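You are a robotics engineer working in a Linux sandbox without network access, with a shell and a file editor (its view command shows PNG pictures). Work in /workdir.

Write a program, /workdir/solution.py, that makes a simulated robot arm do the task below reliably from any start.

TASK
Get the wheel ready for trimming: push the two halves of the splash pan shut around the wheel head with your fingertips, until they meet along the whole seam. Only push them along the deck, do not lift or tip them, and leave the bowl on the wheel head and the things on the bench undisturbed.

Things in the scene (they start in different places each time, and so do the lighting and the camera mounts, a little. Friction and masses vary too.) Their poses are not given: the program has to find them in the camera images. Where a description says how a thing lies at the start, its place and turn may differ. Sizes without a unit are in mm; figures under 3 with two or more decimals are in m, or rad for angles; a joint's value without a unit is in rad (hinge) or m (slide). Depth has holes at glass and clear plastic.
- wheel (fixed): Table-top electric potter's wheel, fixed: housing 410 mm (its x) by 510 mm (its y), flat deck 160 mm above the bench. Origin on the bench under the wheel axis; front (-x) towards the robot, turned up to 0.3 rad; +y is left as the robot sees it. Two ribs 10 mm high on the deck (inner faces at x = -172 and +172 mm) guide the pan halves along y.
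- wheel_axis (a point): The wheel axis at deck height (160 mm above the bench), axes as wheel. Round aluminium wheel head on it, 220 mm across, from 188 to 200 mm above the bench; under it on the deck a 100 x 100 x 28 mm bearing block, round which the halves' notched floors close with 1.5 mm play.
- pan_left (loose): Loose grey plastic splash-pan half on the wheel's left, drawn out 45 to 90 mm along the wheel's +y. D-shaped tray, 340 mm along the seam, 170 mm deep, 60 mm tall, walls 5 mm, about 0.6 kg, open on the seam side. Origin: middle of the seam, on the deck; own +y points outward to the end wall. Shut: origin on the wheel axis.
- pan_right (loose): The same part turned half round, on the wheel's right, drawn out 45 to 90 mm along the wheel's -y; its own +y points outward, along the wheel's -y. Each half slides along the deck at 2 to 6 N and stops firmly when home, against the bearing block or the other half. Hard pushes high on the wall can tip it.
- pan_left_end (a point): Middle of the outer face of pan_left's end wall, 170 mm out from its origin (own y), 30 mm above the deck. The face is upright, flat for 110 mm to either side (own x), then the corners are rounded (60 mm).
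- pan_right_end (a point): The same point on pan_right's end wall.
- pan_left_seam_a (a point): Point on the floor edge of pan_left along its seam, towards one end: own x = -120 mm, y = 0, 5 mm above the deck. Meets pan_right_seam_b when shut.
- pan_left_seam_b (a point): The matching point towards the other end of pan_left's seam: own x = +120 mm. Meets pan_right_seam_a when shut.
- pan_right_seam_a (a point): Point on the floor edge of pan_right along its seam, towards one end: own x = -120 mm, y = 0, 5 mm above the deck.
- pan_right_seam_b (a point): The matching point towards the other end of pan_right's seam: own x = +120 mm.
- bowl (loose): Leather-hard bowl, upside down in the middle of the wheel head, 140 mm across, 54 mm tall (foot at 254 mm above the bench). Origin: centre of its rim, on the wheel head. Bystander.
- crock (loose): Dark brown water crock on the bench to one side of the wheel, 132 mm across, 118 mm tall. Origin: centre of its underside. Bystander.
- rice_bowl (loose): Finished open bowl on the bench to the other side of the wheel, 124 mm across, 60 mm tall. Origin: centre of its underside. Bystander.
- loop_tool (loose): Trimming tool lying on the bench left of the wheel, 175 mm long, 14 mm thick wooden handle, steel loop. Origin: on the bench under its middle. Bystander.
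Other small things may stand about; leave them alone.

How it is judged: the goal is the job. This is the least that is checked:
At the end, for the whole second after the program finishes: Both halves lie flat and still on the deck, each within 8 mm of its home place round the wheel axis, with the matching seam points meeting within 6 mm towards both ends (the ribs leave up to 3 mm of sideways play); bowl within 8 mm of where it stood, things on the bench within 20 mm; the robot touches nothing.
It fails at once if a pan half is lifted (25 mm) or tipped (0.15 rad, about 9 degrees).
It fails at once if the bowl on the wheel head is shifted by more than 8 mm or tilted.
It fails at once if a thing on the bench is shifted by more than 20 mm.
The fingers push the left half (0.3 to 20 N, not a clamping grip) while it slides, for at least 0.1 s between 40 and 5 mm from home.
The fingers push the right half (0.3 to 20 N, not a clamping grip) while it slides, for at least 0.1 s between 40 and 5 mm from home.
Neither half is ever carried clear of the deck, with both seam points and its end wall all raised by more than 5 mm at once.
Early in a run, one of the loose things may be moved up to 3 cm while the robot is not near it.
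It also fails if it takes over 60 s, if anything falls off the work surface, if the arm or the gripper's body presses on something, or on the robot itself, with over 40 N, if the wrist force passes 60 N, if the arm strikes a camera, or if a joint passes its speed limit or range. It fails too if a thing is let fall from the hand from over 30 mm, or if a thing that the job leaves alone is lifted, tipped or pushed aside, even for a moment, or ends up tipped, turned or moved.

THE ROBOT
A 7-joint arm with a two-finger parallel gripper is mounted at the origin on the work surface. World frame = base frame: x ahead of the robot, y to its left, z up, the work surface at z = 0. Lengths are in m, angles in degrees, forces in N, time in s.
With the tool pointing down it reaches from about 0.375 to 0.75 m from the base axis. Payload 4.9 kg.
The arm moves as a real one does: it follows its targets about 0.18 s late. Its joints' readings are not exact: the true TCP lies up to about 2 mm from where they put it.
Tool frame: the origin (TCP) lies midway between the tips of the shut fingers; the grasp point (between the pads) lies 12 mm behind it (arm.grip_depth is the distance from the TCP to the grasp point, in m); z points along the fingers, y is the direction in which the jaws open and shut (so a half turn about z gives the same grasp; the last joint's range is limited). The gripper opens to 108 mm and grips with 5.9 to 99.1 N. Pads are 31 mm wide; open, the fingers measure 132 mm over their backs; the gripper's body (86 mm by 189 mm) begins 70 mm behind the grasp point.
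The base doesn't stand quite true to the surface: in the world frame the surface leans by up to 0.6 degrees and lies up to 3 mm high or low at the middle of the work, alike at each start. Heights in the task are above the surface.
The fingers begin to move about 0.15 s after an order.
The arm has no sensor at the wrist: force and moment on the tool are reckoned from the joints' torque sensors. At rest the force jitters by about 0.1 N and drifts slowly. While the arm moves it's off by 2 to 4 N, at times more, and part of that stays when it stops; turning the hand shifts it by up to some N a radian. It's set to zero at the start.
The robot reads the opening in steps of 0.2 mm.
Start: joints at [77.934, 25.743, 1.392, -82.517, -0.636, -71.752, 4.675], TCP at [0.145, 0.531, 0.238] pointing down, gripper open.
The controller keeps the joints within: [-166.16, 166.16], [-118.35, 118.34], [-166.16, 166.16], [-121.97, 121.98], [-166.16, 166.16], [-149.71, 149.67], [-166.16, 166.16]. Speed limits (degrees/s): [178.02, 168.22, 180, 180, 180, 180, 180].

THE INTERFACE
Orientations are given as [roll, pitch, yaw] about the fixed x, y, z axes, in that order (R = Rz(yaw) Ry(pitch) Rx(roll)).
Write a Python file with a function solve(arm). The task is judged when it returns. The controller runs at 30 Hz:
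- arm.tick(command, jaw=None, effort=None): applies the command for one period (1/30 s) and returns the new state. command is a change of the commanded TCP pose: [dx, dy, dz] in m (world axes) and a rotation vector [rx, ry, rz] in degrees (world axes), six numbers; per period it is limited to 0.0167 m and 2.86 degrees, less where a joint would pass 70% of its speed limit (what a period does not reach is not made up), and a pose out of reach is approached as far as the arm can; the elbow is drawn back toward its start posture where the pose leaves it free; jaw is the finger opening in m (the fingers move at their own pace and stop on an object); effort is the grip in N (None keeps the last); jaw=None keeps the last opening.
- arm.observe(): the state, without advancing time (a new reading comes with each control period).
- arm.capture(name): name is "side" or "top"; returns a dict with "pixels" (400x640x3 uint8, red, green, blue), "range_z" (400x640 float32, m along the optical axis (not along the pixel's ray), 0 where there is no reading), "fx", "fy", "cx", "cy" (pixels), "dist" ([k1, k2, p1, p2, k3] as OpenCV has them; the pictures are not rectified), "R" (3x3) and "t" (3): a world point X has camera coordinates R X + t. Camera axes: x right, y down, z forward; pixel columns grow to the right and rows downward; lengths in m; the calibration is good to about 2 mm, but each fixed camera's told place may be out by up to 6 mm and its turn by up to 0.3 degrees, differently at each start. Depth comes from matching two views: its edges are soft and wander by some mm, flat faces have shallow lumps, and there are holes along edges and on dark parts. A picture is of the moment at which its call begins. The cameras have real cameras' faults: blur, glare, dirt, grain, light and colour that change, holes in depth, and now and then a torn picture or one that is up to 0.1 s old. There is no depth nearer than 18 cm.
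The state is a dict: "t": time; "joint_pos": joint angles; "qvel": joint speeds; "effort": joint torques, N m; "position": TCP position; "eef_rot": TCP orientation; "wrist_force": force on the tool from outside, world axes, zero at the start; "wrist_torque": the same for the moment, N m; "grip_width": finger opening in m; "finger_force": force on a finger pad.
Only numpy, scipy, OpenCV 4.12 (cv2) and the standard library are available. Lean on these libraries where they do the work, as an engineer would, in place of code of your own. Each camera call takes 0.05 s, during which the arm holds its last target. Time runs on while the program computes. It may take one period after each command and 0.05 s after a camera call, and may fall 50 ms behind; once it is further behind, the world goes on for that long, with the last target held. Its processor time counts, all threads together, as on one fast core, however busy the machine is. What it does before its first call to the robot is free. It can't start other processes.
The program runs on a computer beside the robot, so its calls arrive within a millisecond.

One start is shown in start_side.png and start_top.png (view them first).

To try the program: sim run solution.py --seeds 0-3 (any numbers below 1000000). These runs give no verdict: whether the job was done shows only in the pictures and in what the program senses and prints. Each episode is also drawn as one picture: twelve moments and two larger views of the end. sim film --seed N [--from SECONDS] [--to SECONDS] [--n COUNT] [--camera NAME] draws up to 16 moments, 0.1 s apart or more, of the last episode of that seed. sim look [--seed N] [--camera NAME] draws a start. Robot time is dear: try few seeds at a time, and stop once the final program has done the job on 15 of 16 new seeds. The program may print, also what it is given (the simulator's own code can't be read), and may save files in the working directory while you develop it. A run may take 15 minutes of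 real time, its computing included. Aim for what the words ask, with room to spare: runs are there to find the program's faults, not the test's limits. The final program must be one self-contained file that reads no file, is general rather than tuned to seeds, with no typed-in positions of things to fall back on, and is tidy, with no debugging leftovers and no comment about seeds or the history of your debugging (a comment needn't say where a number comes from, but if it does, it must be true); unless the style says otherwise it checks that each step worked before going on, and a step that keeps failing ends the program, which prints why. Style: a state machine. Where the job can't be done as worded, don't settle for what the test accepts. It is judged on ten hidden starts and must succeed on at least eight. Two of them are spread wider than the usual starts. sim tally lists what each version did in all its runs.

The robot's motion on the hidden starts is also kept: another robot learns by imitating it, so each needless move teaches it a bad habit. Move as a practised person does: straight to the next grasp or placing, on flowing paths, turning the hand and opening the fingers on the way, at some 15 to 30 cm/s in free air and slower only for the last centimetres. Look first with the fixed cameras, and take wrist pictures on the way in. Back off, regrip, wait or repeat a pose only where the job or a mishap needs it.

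View /workdir/start_side.png

View /workdir/start_top.png

```bash
cd /workdir; ls -la; sim --help; sim run --help; sim look --help; sim film --help; nproc; python3 -c "import matplotlib; print(matplotlib.__version__)"
```

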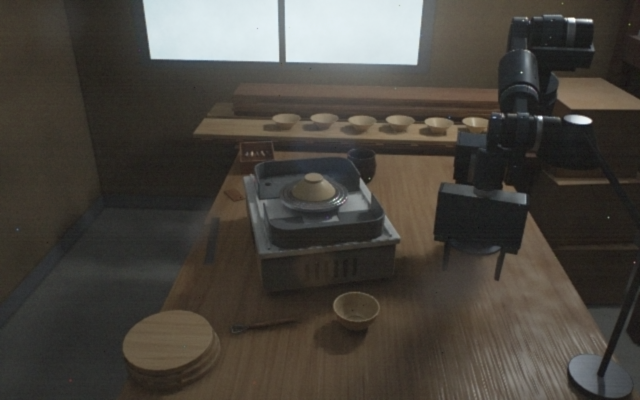

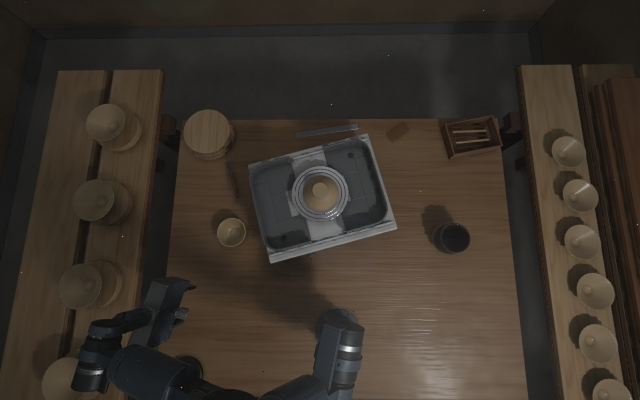

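```text
total 548
drwxr-xr-x  3 agent agent   4096 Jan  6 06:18 .
drwxr-xr-x 23 root  root    4096 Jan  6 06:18 ..
drwxr-xr-x  2 agent agent   4096 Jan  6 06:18 pics
-rw-r--r--  1 agent agent 285146 Jan  1  1970 start_side.png
-rw-r--r--  1 agent agent 258546 Jan  1  1970 start_top.png
usage: sim [-h] {run,look,film,tally} ...

positional arguments:
  {run,look,film,tally}

options:
  -h, --help            show this help message and exit
usage: sim run [-h] [--seeds SEEDS] [--film] program

positional arguments:
  program

options:
  -h, --help     show this help message and exit
  --seeds SEEDS
  --film
usage: sim look [-h] [--seed SEED] [--camera CAMERA]

options:
  -h, --help       show this help message and exit
  --seed SEED
  --camera CAMERA
usage: sim film [-h] [--seed SEED] [--from START] [--to STOP] [--n N]
                [--camera CAMERA]

options:
  -h, --help       show this help message and exit
  --seed SEED
  --from START
  --to STOP
  --n N
  --camera CAMERA
4
Traceback (most recent call last):
  File "<string>", line 1, in <module>
    import matplotlib; print(matplotlib.__version__)
    ^^^^^^^^^^^^^^^^^
ModuleNotFoundError: No module named 'matplotlib'
```

```bash
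cd /workdir; mkdir -p data; cat > grab.py <<'E'
import numpy as np, pickle, os, time
def solve(arm):
    s=arm.observe(); print(s, arm.grip_depth, [a for a in dir(arm) if a[0]!='_'])
    d={n:[arm.capture(n) for _ in range(3)] for n in('top','side')}
    d['state']=s
    for n in ('top','side'): print({k:v for k,v in d[n][0].items() if k not in('pixels','range_z')})
    pickle.dump(d,open('/workdir/data/g_%d.pkl'%int(time.time()*1000),'wb'))
E
time sim run grab.py --seeds 0-5; ls data pics
```

```text
seed 0: ran (1.6 s)
  peaks (forces smoothed over 0.04 s; joint_speed as a share of its limit): {'wrist_N': 0.03, 'joint_speed': 0.0}
  printed:
    {'t': 0.0, 'joint_pos': array([ 77.93380197,  25.77869967,   1.39563205, -82.53842473,
            -0.63321774, -71.75391136,   4.67581352]), 'qvel': array([-0.0892562 , -0.03498805, -0.07739868,  0.00912056,  0.03872028,
            0.11821695,  0.00534113]), 'effort': array([-3.69867903e-01, -3.96621579e+01, -2.12057556e+00,  1.48173895e+01,
           -8.85021878e-01,  1.24433970e-02,  6.37791458e-02]), 'position': array([0.14490589, 0.53032506, 0.23798296]), 'eef_rot': array([-1.79999433e+02,  6.35733807e-02,  7.47137102e+01]), 'wrist_force': array([0., 0., 0.]), 'wrist_torque': array([-0.00199967, -0.00129346, -0.00300783]), 'finger_force': 0.0, 'grip_width': 0.107448} 0.0115 ['MotionError', 'capture', 'grip_depth', 'observe', 'tick']
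    {'fx': 290.09999999999997, 'fy': 290.09999999999997, 'cx': 326.8833333333333, 'cy': 200.46666666666667, 'dist': array([0., 0., 0., 0., 0.]), 'R': array([[-0.02543527, -0.99967338, -0.00248767],
           [-0.97902752,  0.02541298, -0.20213684],
           [ 0.20213404, -0.0027059 , -0.97935413]]), 't': array([0.02616958, 0.5553917 , 1.16848478])}
    {'fx': 537.64, 'fy': 537.64, 'cx': 319.5, 'cy': 199.5, 'dist': array([0., 0., 0., 0., 0.]), 'R': array([[-0.99705402, -0.07241057,  0.02529802],
           [-0.05589452,  0.46004989, -0.88613199],
           [ 0.05252697, -0.88493548, -0.46274195]]), 't': array([0.53588363, 0.14155323, 1.81870235])}
seed 1: ran (1.6 s)
  peaks (forces smoothed over 0.04 s; joint_speed as a share of its limit): {'wrist_N': 0.03, 'joint_speed': 0.0}
  printed:
    {'t': 0.0, 'joint_pos': array([ 77.93410908,  25.77898112,   1.39520375, -82.53873043,
            -0.63313099, -71.75309904,   4.6752065 ]), 'qvel': array([-0.07619914, -0.00182781,  0.09295596,  0.08636546,  0.04992854,
            0.05044064,  0.03092228]), 'effort': array([-3.60552876e-01, -3.95928453e+01, -2.08725445e+00,  1.48998984e+01,
           -8.23279053e-01,  3.90643090e-02,  6.26938962e-02]), 'position': array([0.14490655, 0.53032656, 0.23797871]), 'eef_rot': array([-1.79999510e+02,  6.33457603e-02,  7.47142145e+01]), 'wrist_force': array([0., 0., 0.]), 'wrist_torque': array([ 0.00296815, -0.006791  ,  0.00200919]), 'finger_force': 0.0, 'grip_width': 0.107448} 0.0115 ['MotionError', 'capture', 'grip_depth', 'observe', 'tick']
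    {'fx': 290.09999999999997, 'fy': 290.09999999999997, 'cx': 326.8833333333333, 'cy': 200.46666666666667, 'dist': array([0., 0., 0., 0., 0.]), 'R': array([[-0.04001288, -0.99915148, -0.0097615 ],
           [-0.97690038,  0.04117044, -0.20969179],
           [ 0.20991575,  0.00114564, -0.97771881]]), 't': array([0.04986305, 0.55105327, 1.18832443])}
    {'fx': 537.64, 'fy': 537.64, 'cx': 319.5, 'cy': 199.5, 'dist': array([0., 0., 0., 0., 0.]), 'R': array([[-0.99867674, -0.04992215, -0.01235082],
           [-0.01238967,  0.46664324, -0.88435885],
           [ 0.04991252, -0.8830356 , -0.46664427]]), 't': array([0.53747218, 0.1160628 , 1.83997934])}
seed 2: ran (1.6 s)
  peaks (forces smoothed over 0.04 s; joint_speed as a share of its limit): {'wrist_N': 0.03, 'joint_speed': 0.0}
  printed:
    {'t': 0.0, 'joint_pos': array([ 77.93452245,  25.77899163,   1.39540127, -82.53845337,
            -0.63346512, -71.75285265,   4.67541117]), 'qvel': array([ 0.05569498,  0.0337979 ,  0.0500599 , -0.05597481,  0.03890595,
            0.00488066,  0.00332127]), 'effort': array([-3.71118330e-01, -3.96564664e+01, -2.19084768e+00,  1.48166334e+01,
           -8.66032939e-01,  1.71475476e-02, -1.11934390e-02]), 'position': array([0.14490371, 0.53033176, 0.23798039]), 'eef_rot': array([-1.79999699e+02,  6.28134537e-02,  7.47147028e+01]), 'wrist_force': array([0., 0., 0.]), 'wrist_torque': array([ 0.00074752,  0.00389986, -0.00212401]), 'finger_force': 0.0, 'grip_width': 0.107448} 0.0115 ['MotionError', 'capture', 'grip_depth', 'observe', 'tick']
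    {'fx': 290.09999999999997, 'fy': 290.09999999999997, 'cx': 326.8833333333333, 'cy': 200.46666666666667, 'dist': array([0., 0., 0., 0., 0.]), 'R': array([[-0.10399777, -0.99457374,  0.00274672],
           [-0.97313283,  0.10118463, -0.20681916],
           [ 0.20541897, -0.02418166, -0.97837533]]), 't': array([0.07041182, 0.55526701, 1.19429575])}
    {'fx': 537.64, 'fy': 537.64, 'cx': 319.5, 'cy': 199.5, 'dist': array([0., 0., 0., 0., 0.]), 'R': array([[-0.99692124, -0.07766706,  0.01076415],
           [-0.04620512,  0.47099034, -0.88092746],
           [ 0.06334924, -0.87871265, -0.47312889]]), 't': array([0.55515435, 0.13807097, 1.84733196])}
seed 3: ran (1.6 s)
  peaks (forces smoothed over 0.04 s; joint_speed as a share of its limit): {'wrist_N': 0.03, 'joint_speed': 0.0}
  printed:
    {'t': 0.0, 'joint_pos': array([ 77.93422459,  25.77893637,   1.39509453, -82.53848827,
            -0.63271765, -71.75326086,   4.67550801]), 'qvel': array([ 0.00908672,  0.05142039, -0.02107094, -0.03518524, -0.00435339,
           -0.07166465, -0.00832286]), 'effort': array([ -0.30074793, -39.62686756,  -2.15466031,  14.75333346,
            -0.86783494,   0.05737835,   0.07715974]), 'position': array([0.14490421, 0.53032779, 0.23798036]), 'eef_rot': array([-1.79999158e+02,  6.32502960e-02,  7.47137981e+01]), 'wrist_force': array([0., 0., 0.]), 'wrist_torque': array([-0.00197544, -0.00274621, -0.00419944]), 'finger_force': 0.0, 'grip_width': 0.107448} 0.0115 ['MotionError', 'capture', 'grip_depth', 'observe', 'tick']
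    {'fx': 290.09999999999997, 'fy': 290.09999999999997, 'cx': 326.8833333333333, 'cy': 200.46666666666667, 'dist': array([0., 0., 0., 0., 0.]), 'R': array([[ 0.0229936 , -0.99971347, -0.00665326],
           [-0.98419312, -0.0214667 , -0.17579271],
           [ 0.17559951,  0.0105902 , -0.98440472]]), 't': array([0.02720989, 0.53665184, 1.20824377])}
    {'fx': 537.64, 'fy': 537.64, 'cx': 319.5, 'cy': 199.5, 'dist': array([0., 0., 0., 0., 0.]), 'R': array([[-0.99750297, -0.06887905,  0.01560435],
           [-0.04458176,  0.44274966, -0.89553626],
           [ 0.05477486, -0.89399576, -0.44471486]]), 't': array([0.52096892, 0.16215133, 1.83768092])}
seed 4: ran (1.6 s)
  peaks (forces smoothed over 0.04 s; joint_speed as a share of its limit): {'wrist_N': 0.03, 'joint_speed': 0.0}
  printed:
    {'t': 0.0, 'joint_pos': array([ 77.93418145,  25.77899405,   1.39531455, -82.53824202,
            -0.63306692, -71.75328179,   4.67484156]), 'qvel': array([-0.02578228, -0.03765959, -0.04444236,  0.03017903,  0.02989213,
           -0.03522199, -0.00855437]), 'effort': array([-3.46244283e-01, -3.97125615e+01, -2.17998940e+00,  1.48293446e+01,
           -8.99366124e-01,  1.08396235e-01, -2.79844187e-02]), 'position': array([0.14490513, 0.53032999, 0.23798139]), 'eef_rot': array([-1.79999378e+02,  6.30615863e-02,  7.47147264e+01]), 'wrist_force': array([0., 0., 0.]), 'wrist_torque': array([ 0.0078001 , -0.00560236,  0.00837642]), 'finger_force': 0.0, 'grip_width': 0.107448} 0.0115 ['MotionError', 'capture', 'grip_depth', 'observe', 'tick']
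    {'fx': 290.09999999999997, 'fy': 290.09999999999997, 'cx': 326.8833333333333, 'cy': 200.46666666666667, 'dist': array([0., 0., 0., 0., 0.]), 'R': array([[ 0.08689607, -0.99621364,  0.00272909],
           [-0.97370347, -0.08551106, -0.21116205],
           [ 0.21059588,  0.01569182, -0.97744726]]), 't': array([-0.01624629,  0.55591223,  1.19068174])}
    {'fx': 537.64, 'fy': 537.64, 'cx': 319.5, 'cy': 199.5, 'dist': array([0., 0., 0., 0., 0.]), 'R': array([[-0.99897071, -0.0433358 ,  0.01339889],
           [-0.03229803,  0.47215974, -0.88092112],
           [ 0.03184901, -0.88044715, -0.47307341]]), 't': array([0.51651502, 0.13883394, 1.83254386])}
seed 5: ran (1.6 s)
  peaks (forces smoothed over 0.04 s; joint_speed as a share of its limit): {'wrist_N': 0.03, 'joint_speed': 0.0}
  printed:
    {'t': 0.0, 'joint_pos': array([ 77.93424773,  25.7786684 ,   1.3952347 , -82.53895661,
            -0.63300858, -71.75366768,   4.67474854]), 'qvel': array([-0.04376156, -0.07715797,  0.02370234,  0.00772863,  0.0350046 ,
           -0.12995137, -0.06032365]), 'effort': array([-3.17334153e-01, -3.97293964e+01, -2.11646326e+00,  1.47214293e+01,
           -9.11873755e-01, -6.61355124e-05,  9.20645885e-02]), 'position': array([0.14490334, 0.53032215, 0.23798022]), 'eef_rot': array([-1.79999426e+02,  6.38360021e-02,  7.47148030e+01]), 'wrist_force': array([0., 0., 0.]), 'wrist_torque': array([-0.0006592 ,  0.00176447,  0.00282846]), 'finger_force': 0.0, 'grip_width': 0.107448} 0.0115 ['MotionError', 'capture', 'grip_depth', 'observe', 'tick']
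    {'fx': 290.09999999999997, 'fy': 290.09999999999997, 'cx': 326.8833333333333, 'cy': 200.46666666666667, 'dist': array([0., 0., 0., 0., 0.]), 'R': array([[-0.10694811, -0.9942613 , -0.00256405],
           [-0.97429434,  0.10531393, -0.19914695],
           [ 0.19827414, -0.01880025, -0.97996628]]), 't': array([0.07282216, 0.5417574 , 1.1845321 ])}
    {'fx': 537.64, 'fy': 537.64, 'cx': 319.5, 'cy': 199.5, 'dist': array([0., 0., 0., 0., 0.]), 'R': array([[-0.99824136, -0.05682308, -0.01689178],
           [-0.01110011,  0.45907462, -0.88832836],
           [ 0.05823214, -0.88657861, -0.45889802]]), 't': array([0.53569888, 0.13770151, 1.83503296])}
6 run
data:
g_1799216333671.pkl
g_1799216333781.pkl
g_1799216333993.pkl
g_1799216334162.pkl
g_1799216343051.pkl
g_1799216343546.pkl

pics:

real	0m23.120s
user	0m0.075s
sys	0m0.019s
```

```bash
cd /workdir; cat > viz.py <<'E'
import numpy as np, cv2, pickle, glob
def cloud(c):
    z=c['range_z']; v,u=np.indices(z.shape)
    P=np.stack([(u-c['cx'])/c['fx']*z,(v-c['cy'])/c['fy']*z,z],-1)
    return (P-c['t'])@c['R'], z>0
if __name__=='__main__':
  fs=sorted(glob.glob('data/g_*.pkl'))
  rows=[]
  for f in fs:
    d=pickle.load(open(f,'rb'))
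    c=d['top'][0]; W,ok=cloud(c)
    print(-c['R'].T@c['t'], -d['side'][0]['R'].T@d['side'][0]['t'])
    h=cv2.applyColorMap(np.clip((W[...,2]-0.12)/0.15*255,0,255).astype(np.uint8),cv2.COLORMAP_TURBO); h[~ok]=0
    im=np.clip(c['pixels'][...,::-1]*1.8,0,255).astype(np.uint8)
    a=np.hstack([im[100:300,200:440],h[100:300,200:440]])
    c=d['side'][0]; W,ok=cloud(c)
    h=cv2.applyColorMap(np.clip((W[...,2]-0.12)/0.15*255,0,255).astype(np.uint8),cv2.COLORMAP_TURBO); h[~ok]=0
    im=np.clip(c['pixels'][...,::-1]*1.8,0,255).astype(np.uint8)
    a=np.hstack([a,im[110:310,200:440],h[110:310,200:440]])
    rows.append(cv2.resize(a,None,fx=2,fy=2,interpolation=cv2.INTER_NEAREST))
  cv2.imwrite('a.png',np.vstack(rows[:3]));cv2.imwrite('b.png',np.vstack(rows[3:]))
E
python3 viz.py
```

View /workdir/a.png

View /workdir/b.png

```text
[0.30821885 0.01520868 1.25669062] [0.44668605 1.58311632 0.95346793]
[0.31537638 0.0259267  1.28392139] [0.42623832 1.60697034 0.95432703]
[0.2908713  0.02577225 1.27788523] [0.44636093 1.5974391  0.96789521]
[0.30234022 0.04272531 1.28311596] [0.44279768 1.60136108 0.98968087]
[0.29195274 0.01266791 1.2812605 ] [0.46210274 1.57028982 0.9823088 ]
[0.30075728 0.03761916 1.26887758] [0.42942738 1.59412576 0.97346605]
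```

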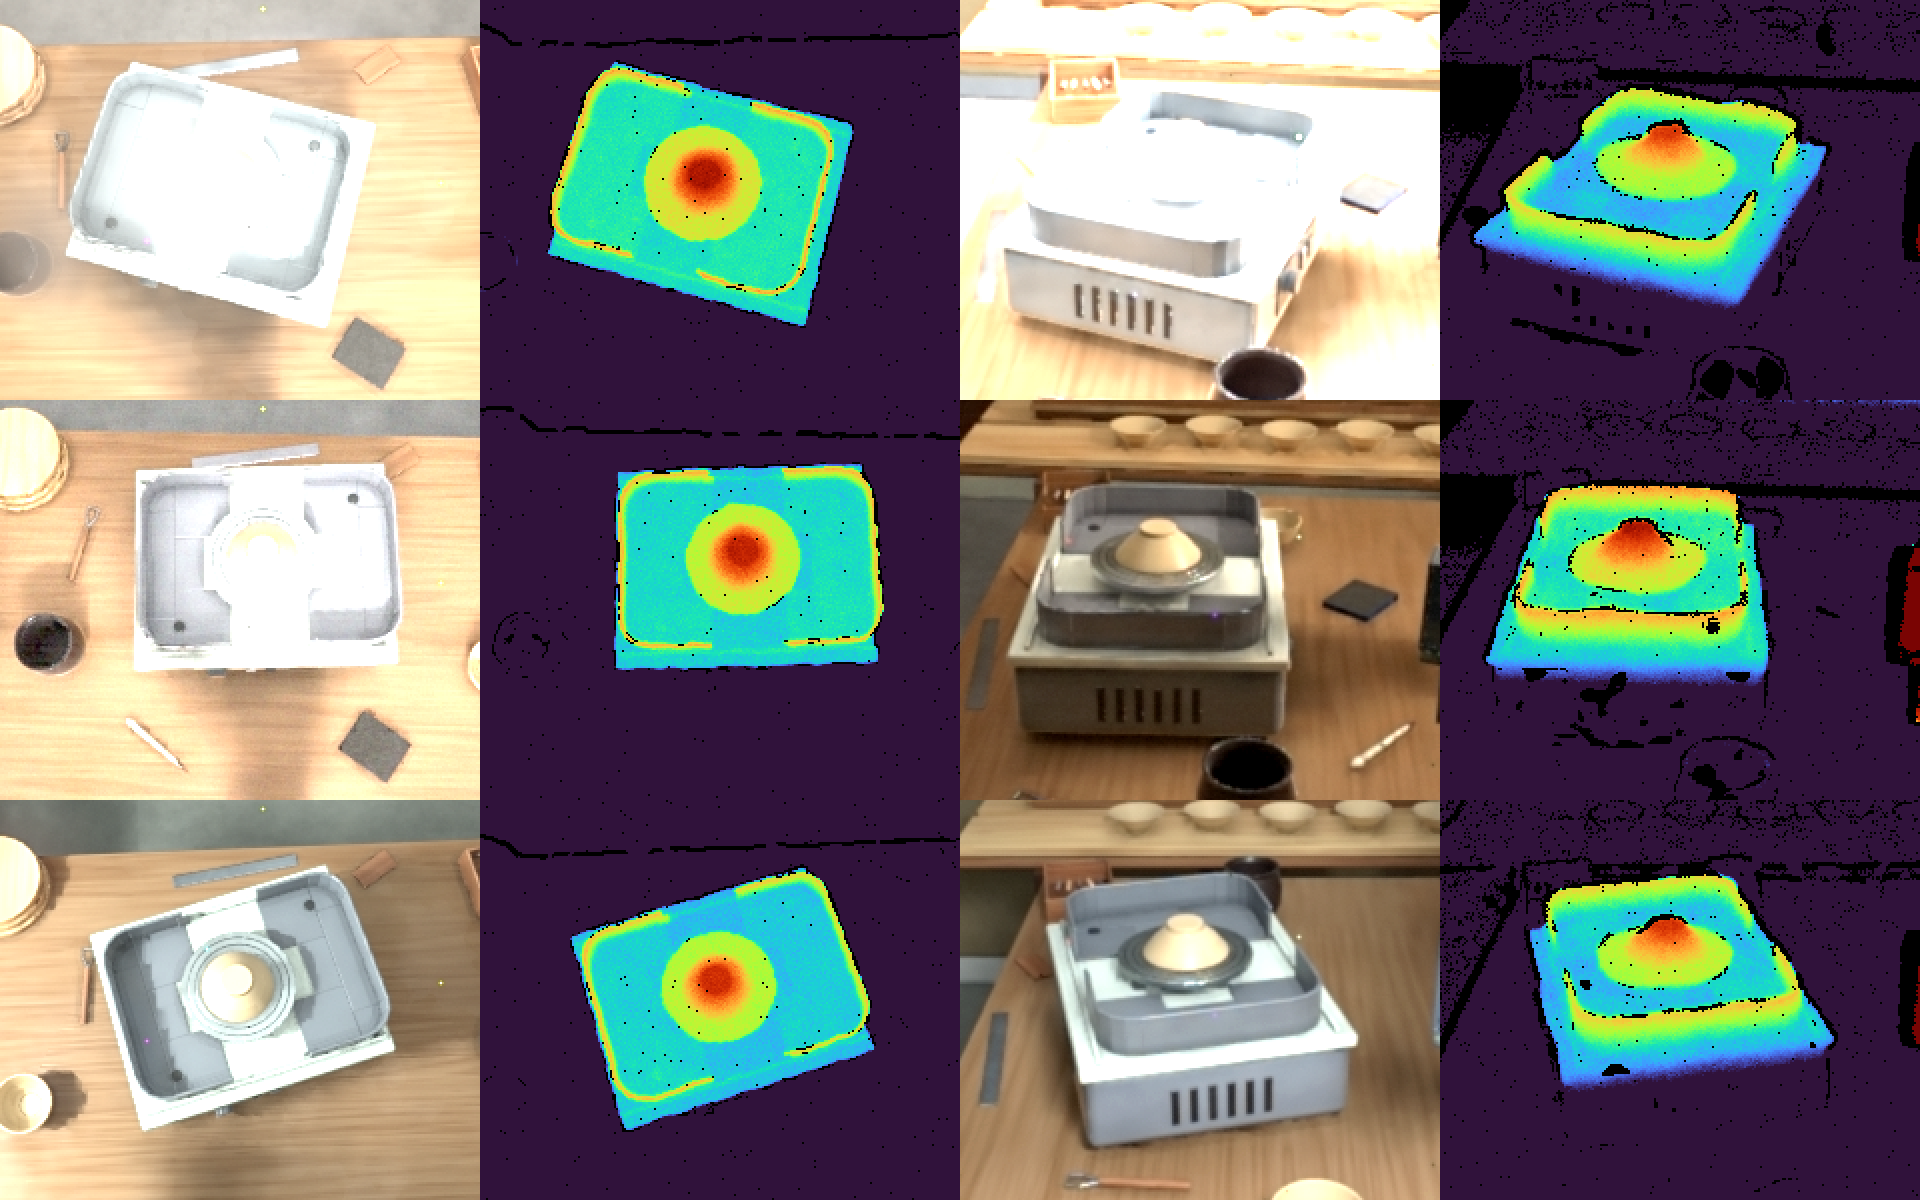

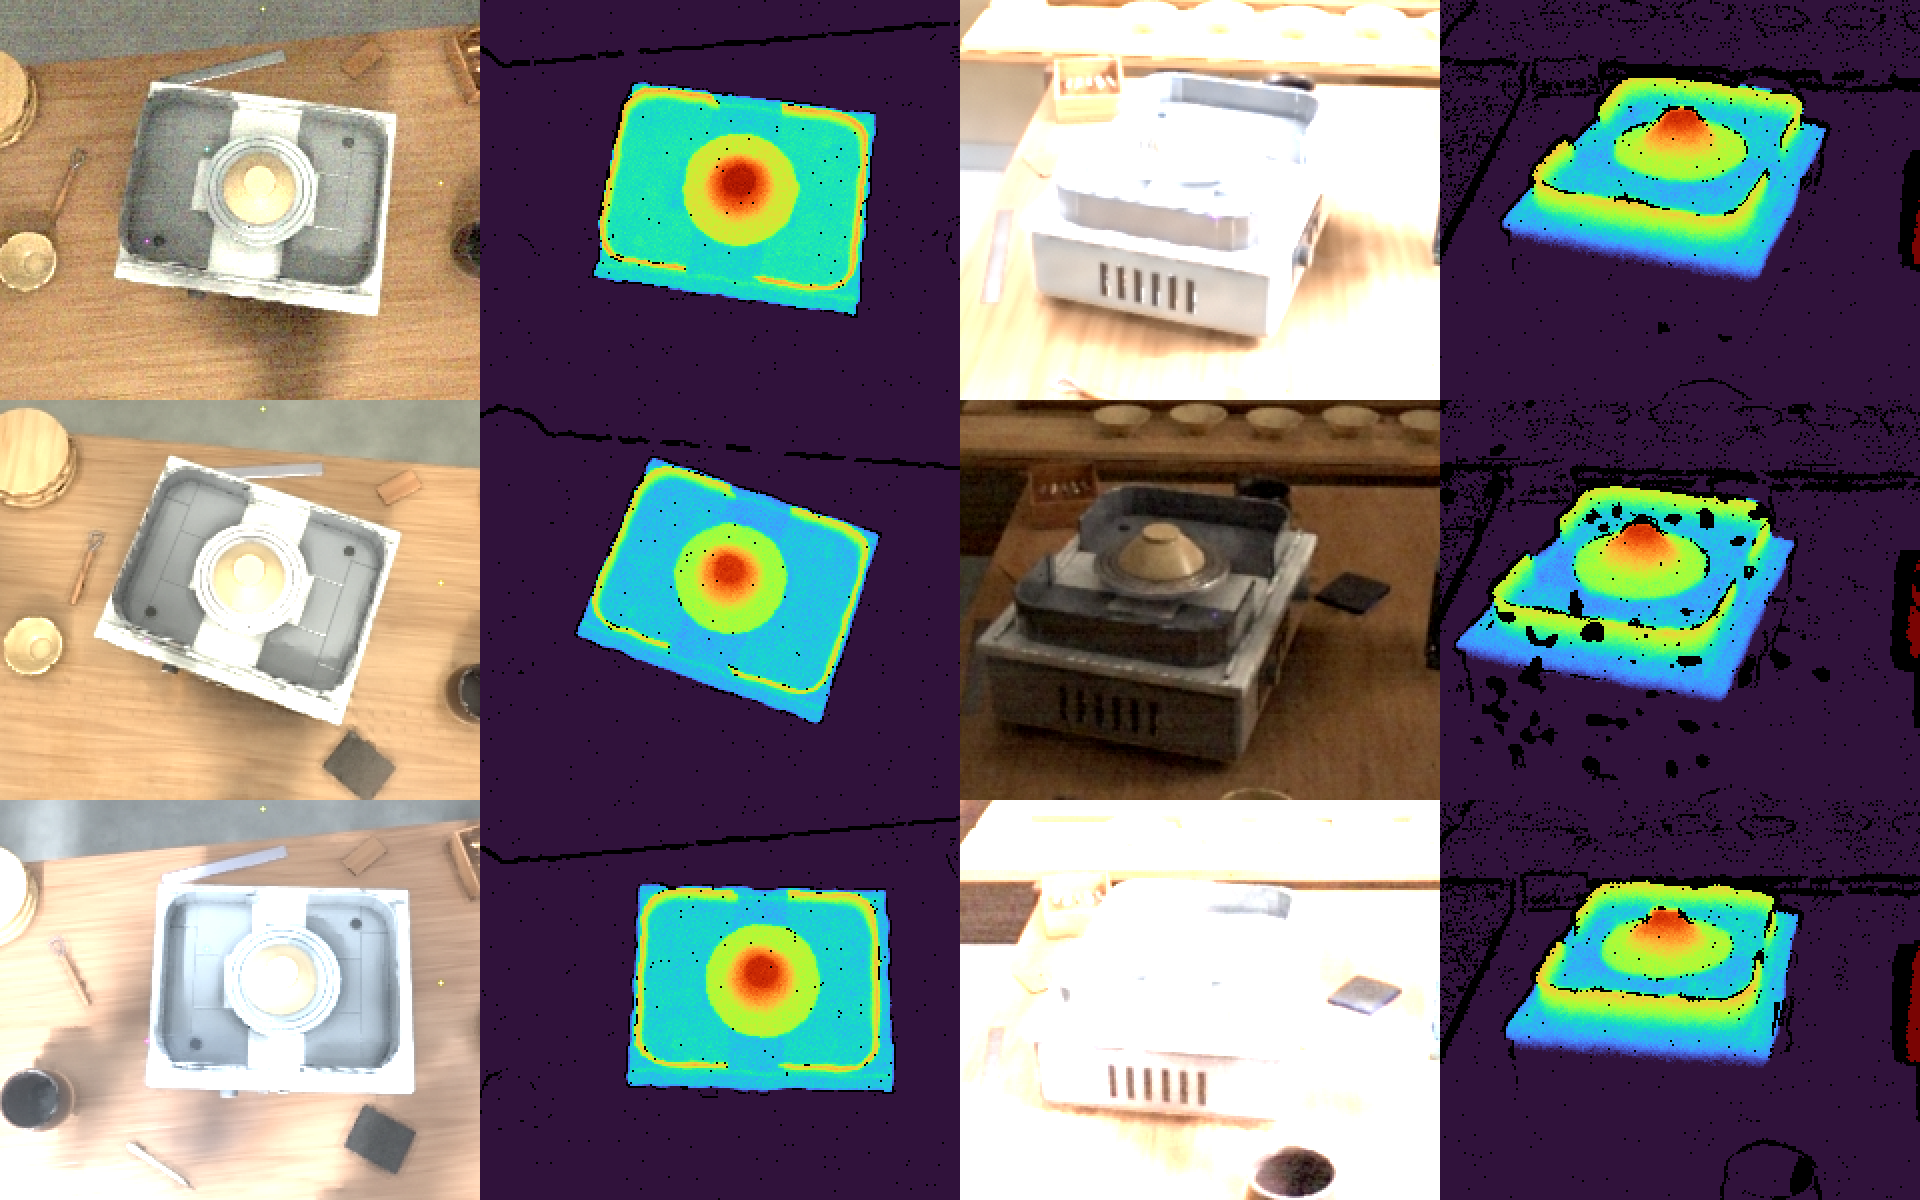

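```bash
cd /workdir; cat > an.py <<'E'
import numpy as np, cv2, pickle, glob
from viz import cloud
rows=[]
for f in sorted(glob.glob('data/g_*.pkl')):
    d=pickle.load(open(f,'rb')); row=[]
    c=d['top'][0]; W,ok=cloud(c)
    m=(ok&(W[...,2]>.135)&(W[...,2]<.28)&(W[...,0]>.25)&(abs(W[...,1])<.5)).astype(np.uint8)
    n,l,st,_=cv2.connectedComponentsWithStats(m); k=1+st[1:,4].argmax()
    P=W[l==k]; r=cv2.minAreaRect((P[:,:2]*1000).astype(np.float32)); 
    a=np.radians((r[2]+45)%90-45); C=np.array(r[0])/1000
    print(np.round(r[0]),np.round(r[1]),round(a,3),np.median(P[:,2]).round(4))
    R=np.array([[np.cos(a),-np.sin(a)],[np.sin(a),np.cos(a)]])
    im=np.full((200,1900,3),255,np.uint8)
    for name,col in (('top',(0,0,255)),('side',(255,0,0))):
      for c in d[name][:1]:
        W,ok=cloud(c); P=W[ok]; q=(P[:,:2]-C)@R
        s=(abs(q[:,0])<.08)&(abs(q[:,1])<.3)&(P[:,2]>.13)
        for y,z in zip(q[s,1],P[s,2]): cv2.circle(im,(int(600-y*2000),int(199-(z-.14)*2000)),1,col,-1) if z<.24 else 0
        s=(abs(q[:,0])<.3)&(abs(q[:,1])<.17)&(abs(q[:,1])>.12)&(P[:,2]>.13)
        for y,z in zip(q[s,0],P[s,2]): cv2.circle(im,(int(1550+y*1500),int(199-(z-.14)*2000)),1,col,-1)
    for z in(.16,.2,.22): cv2.line(im,(0,int(199-(z-.14)*2000)),(1900,int(199-(z-.14)*2000)),(0,160,0))
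    rows.append(im)
cv2.imwrite('a.png',np.vstack(rows))
E
python3 an.py
```

View /workdir/a.png

```text
[571.  83.] [539. 417.] -0.289 0.1723
[599.  19.] [418. 526.] 0.052 0.1686
[561.  48.] [417. 535.] 0.268 0.1648
[560.   8.] [527. 419.] -0.243 0.1713
[575.  43.] [514. 413.] -0.254 0.1618
[557. -41.] [516. 418.] -0.135 0.1658
```

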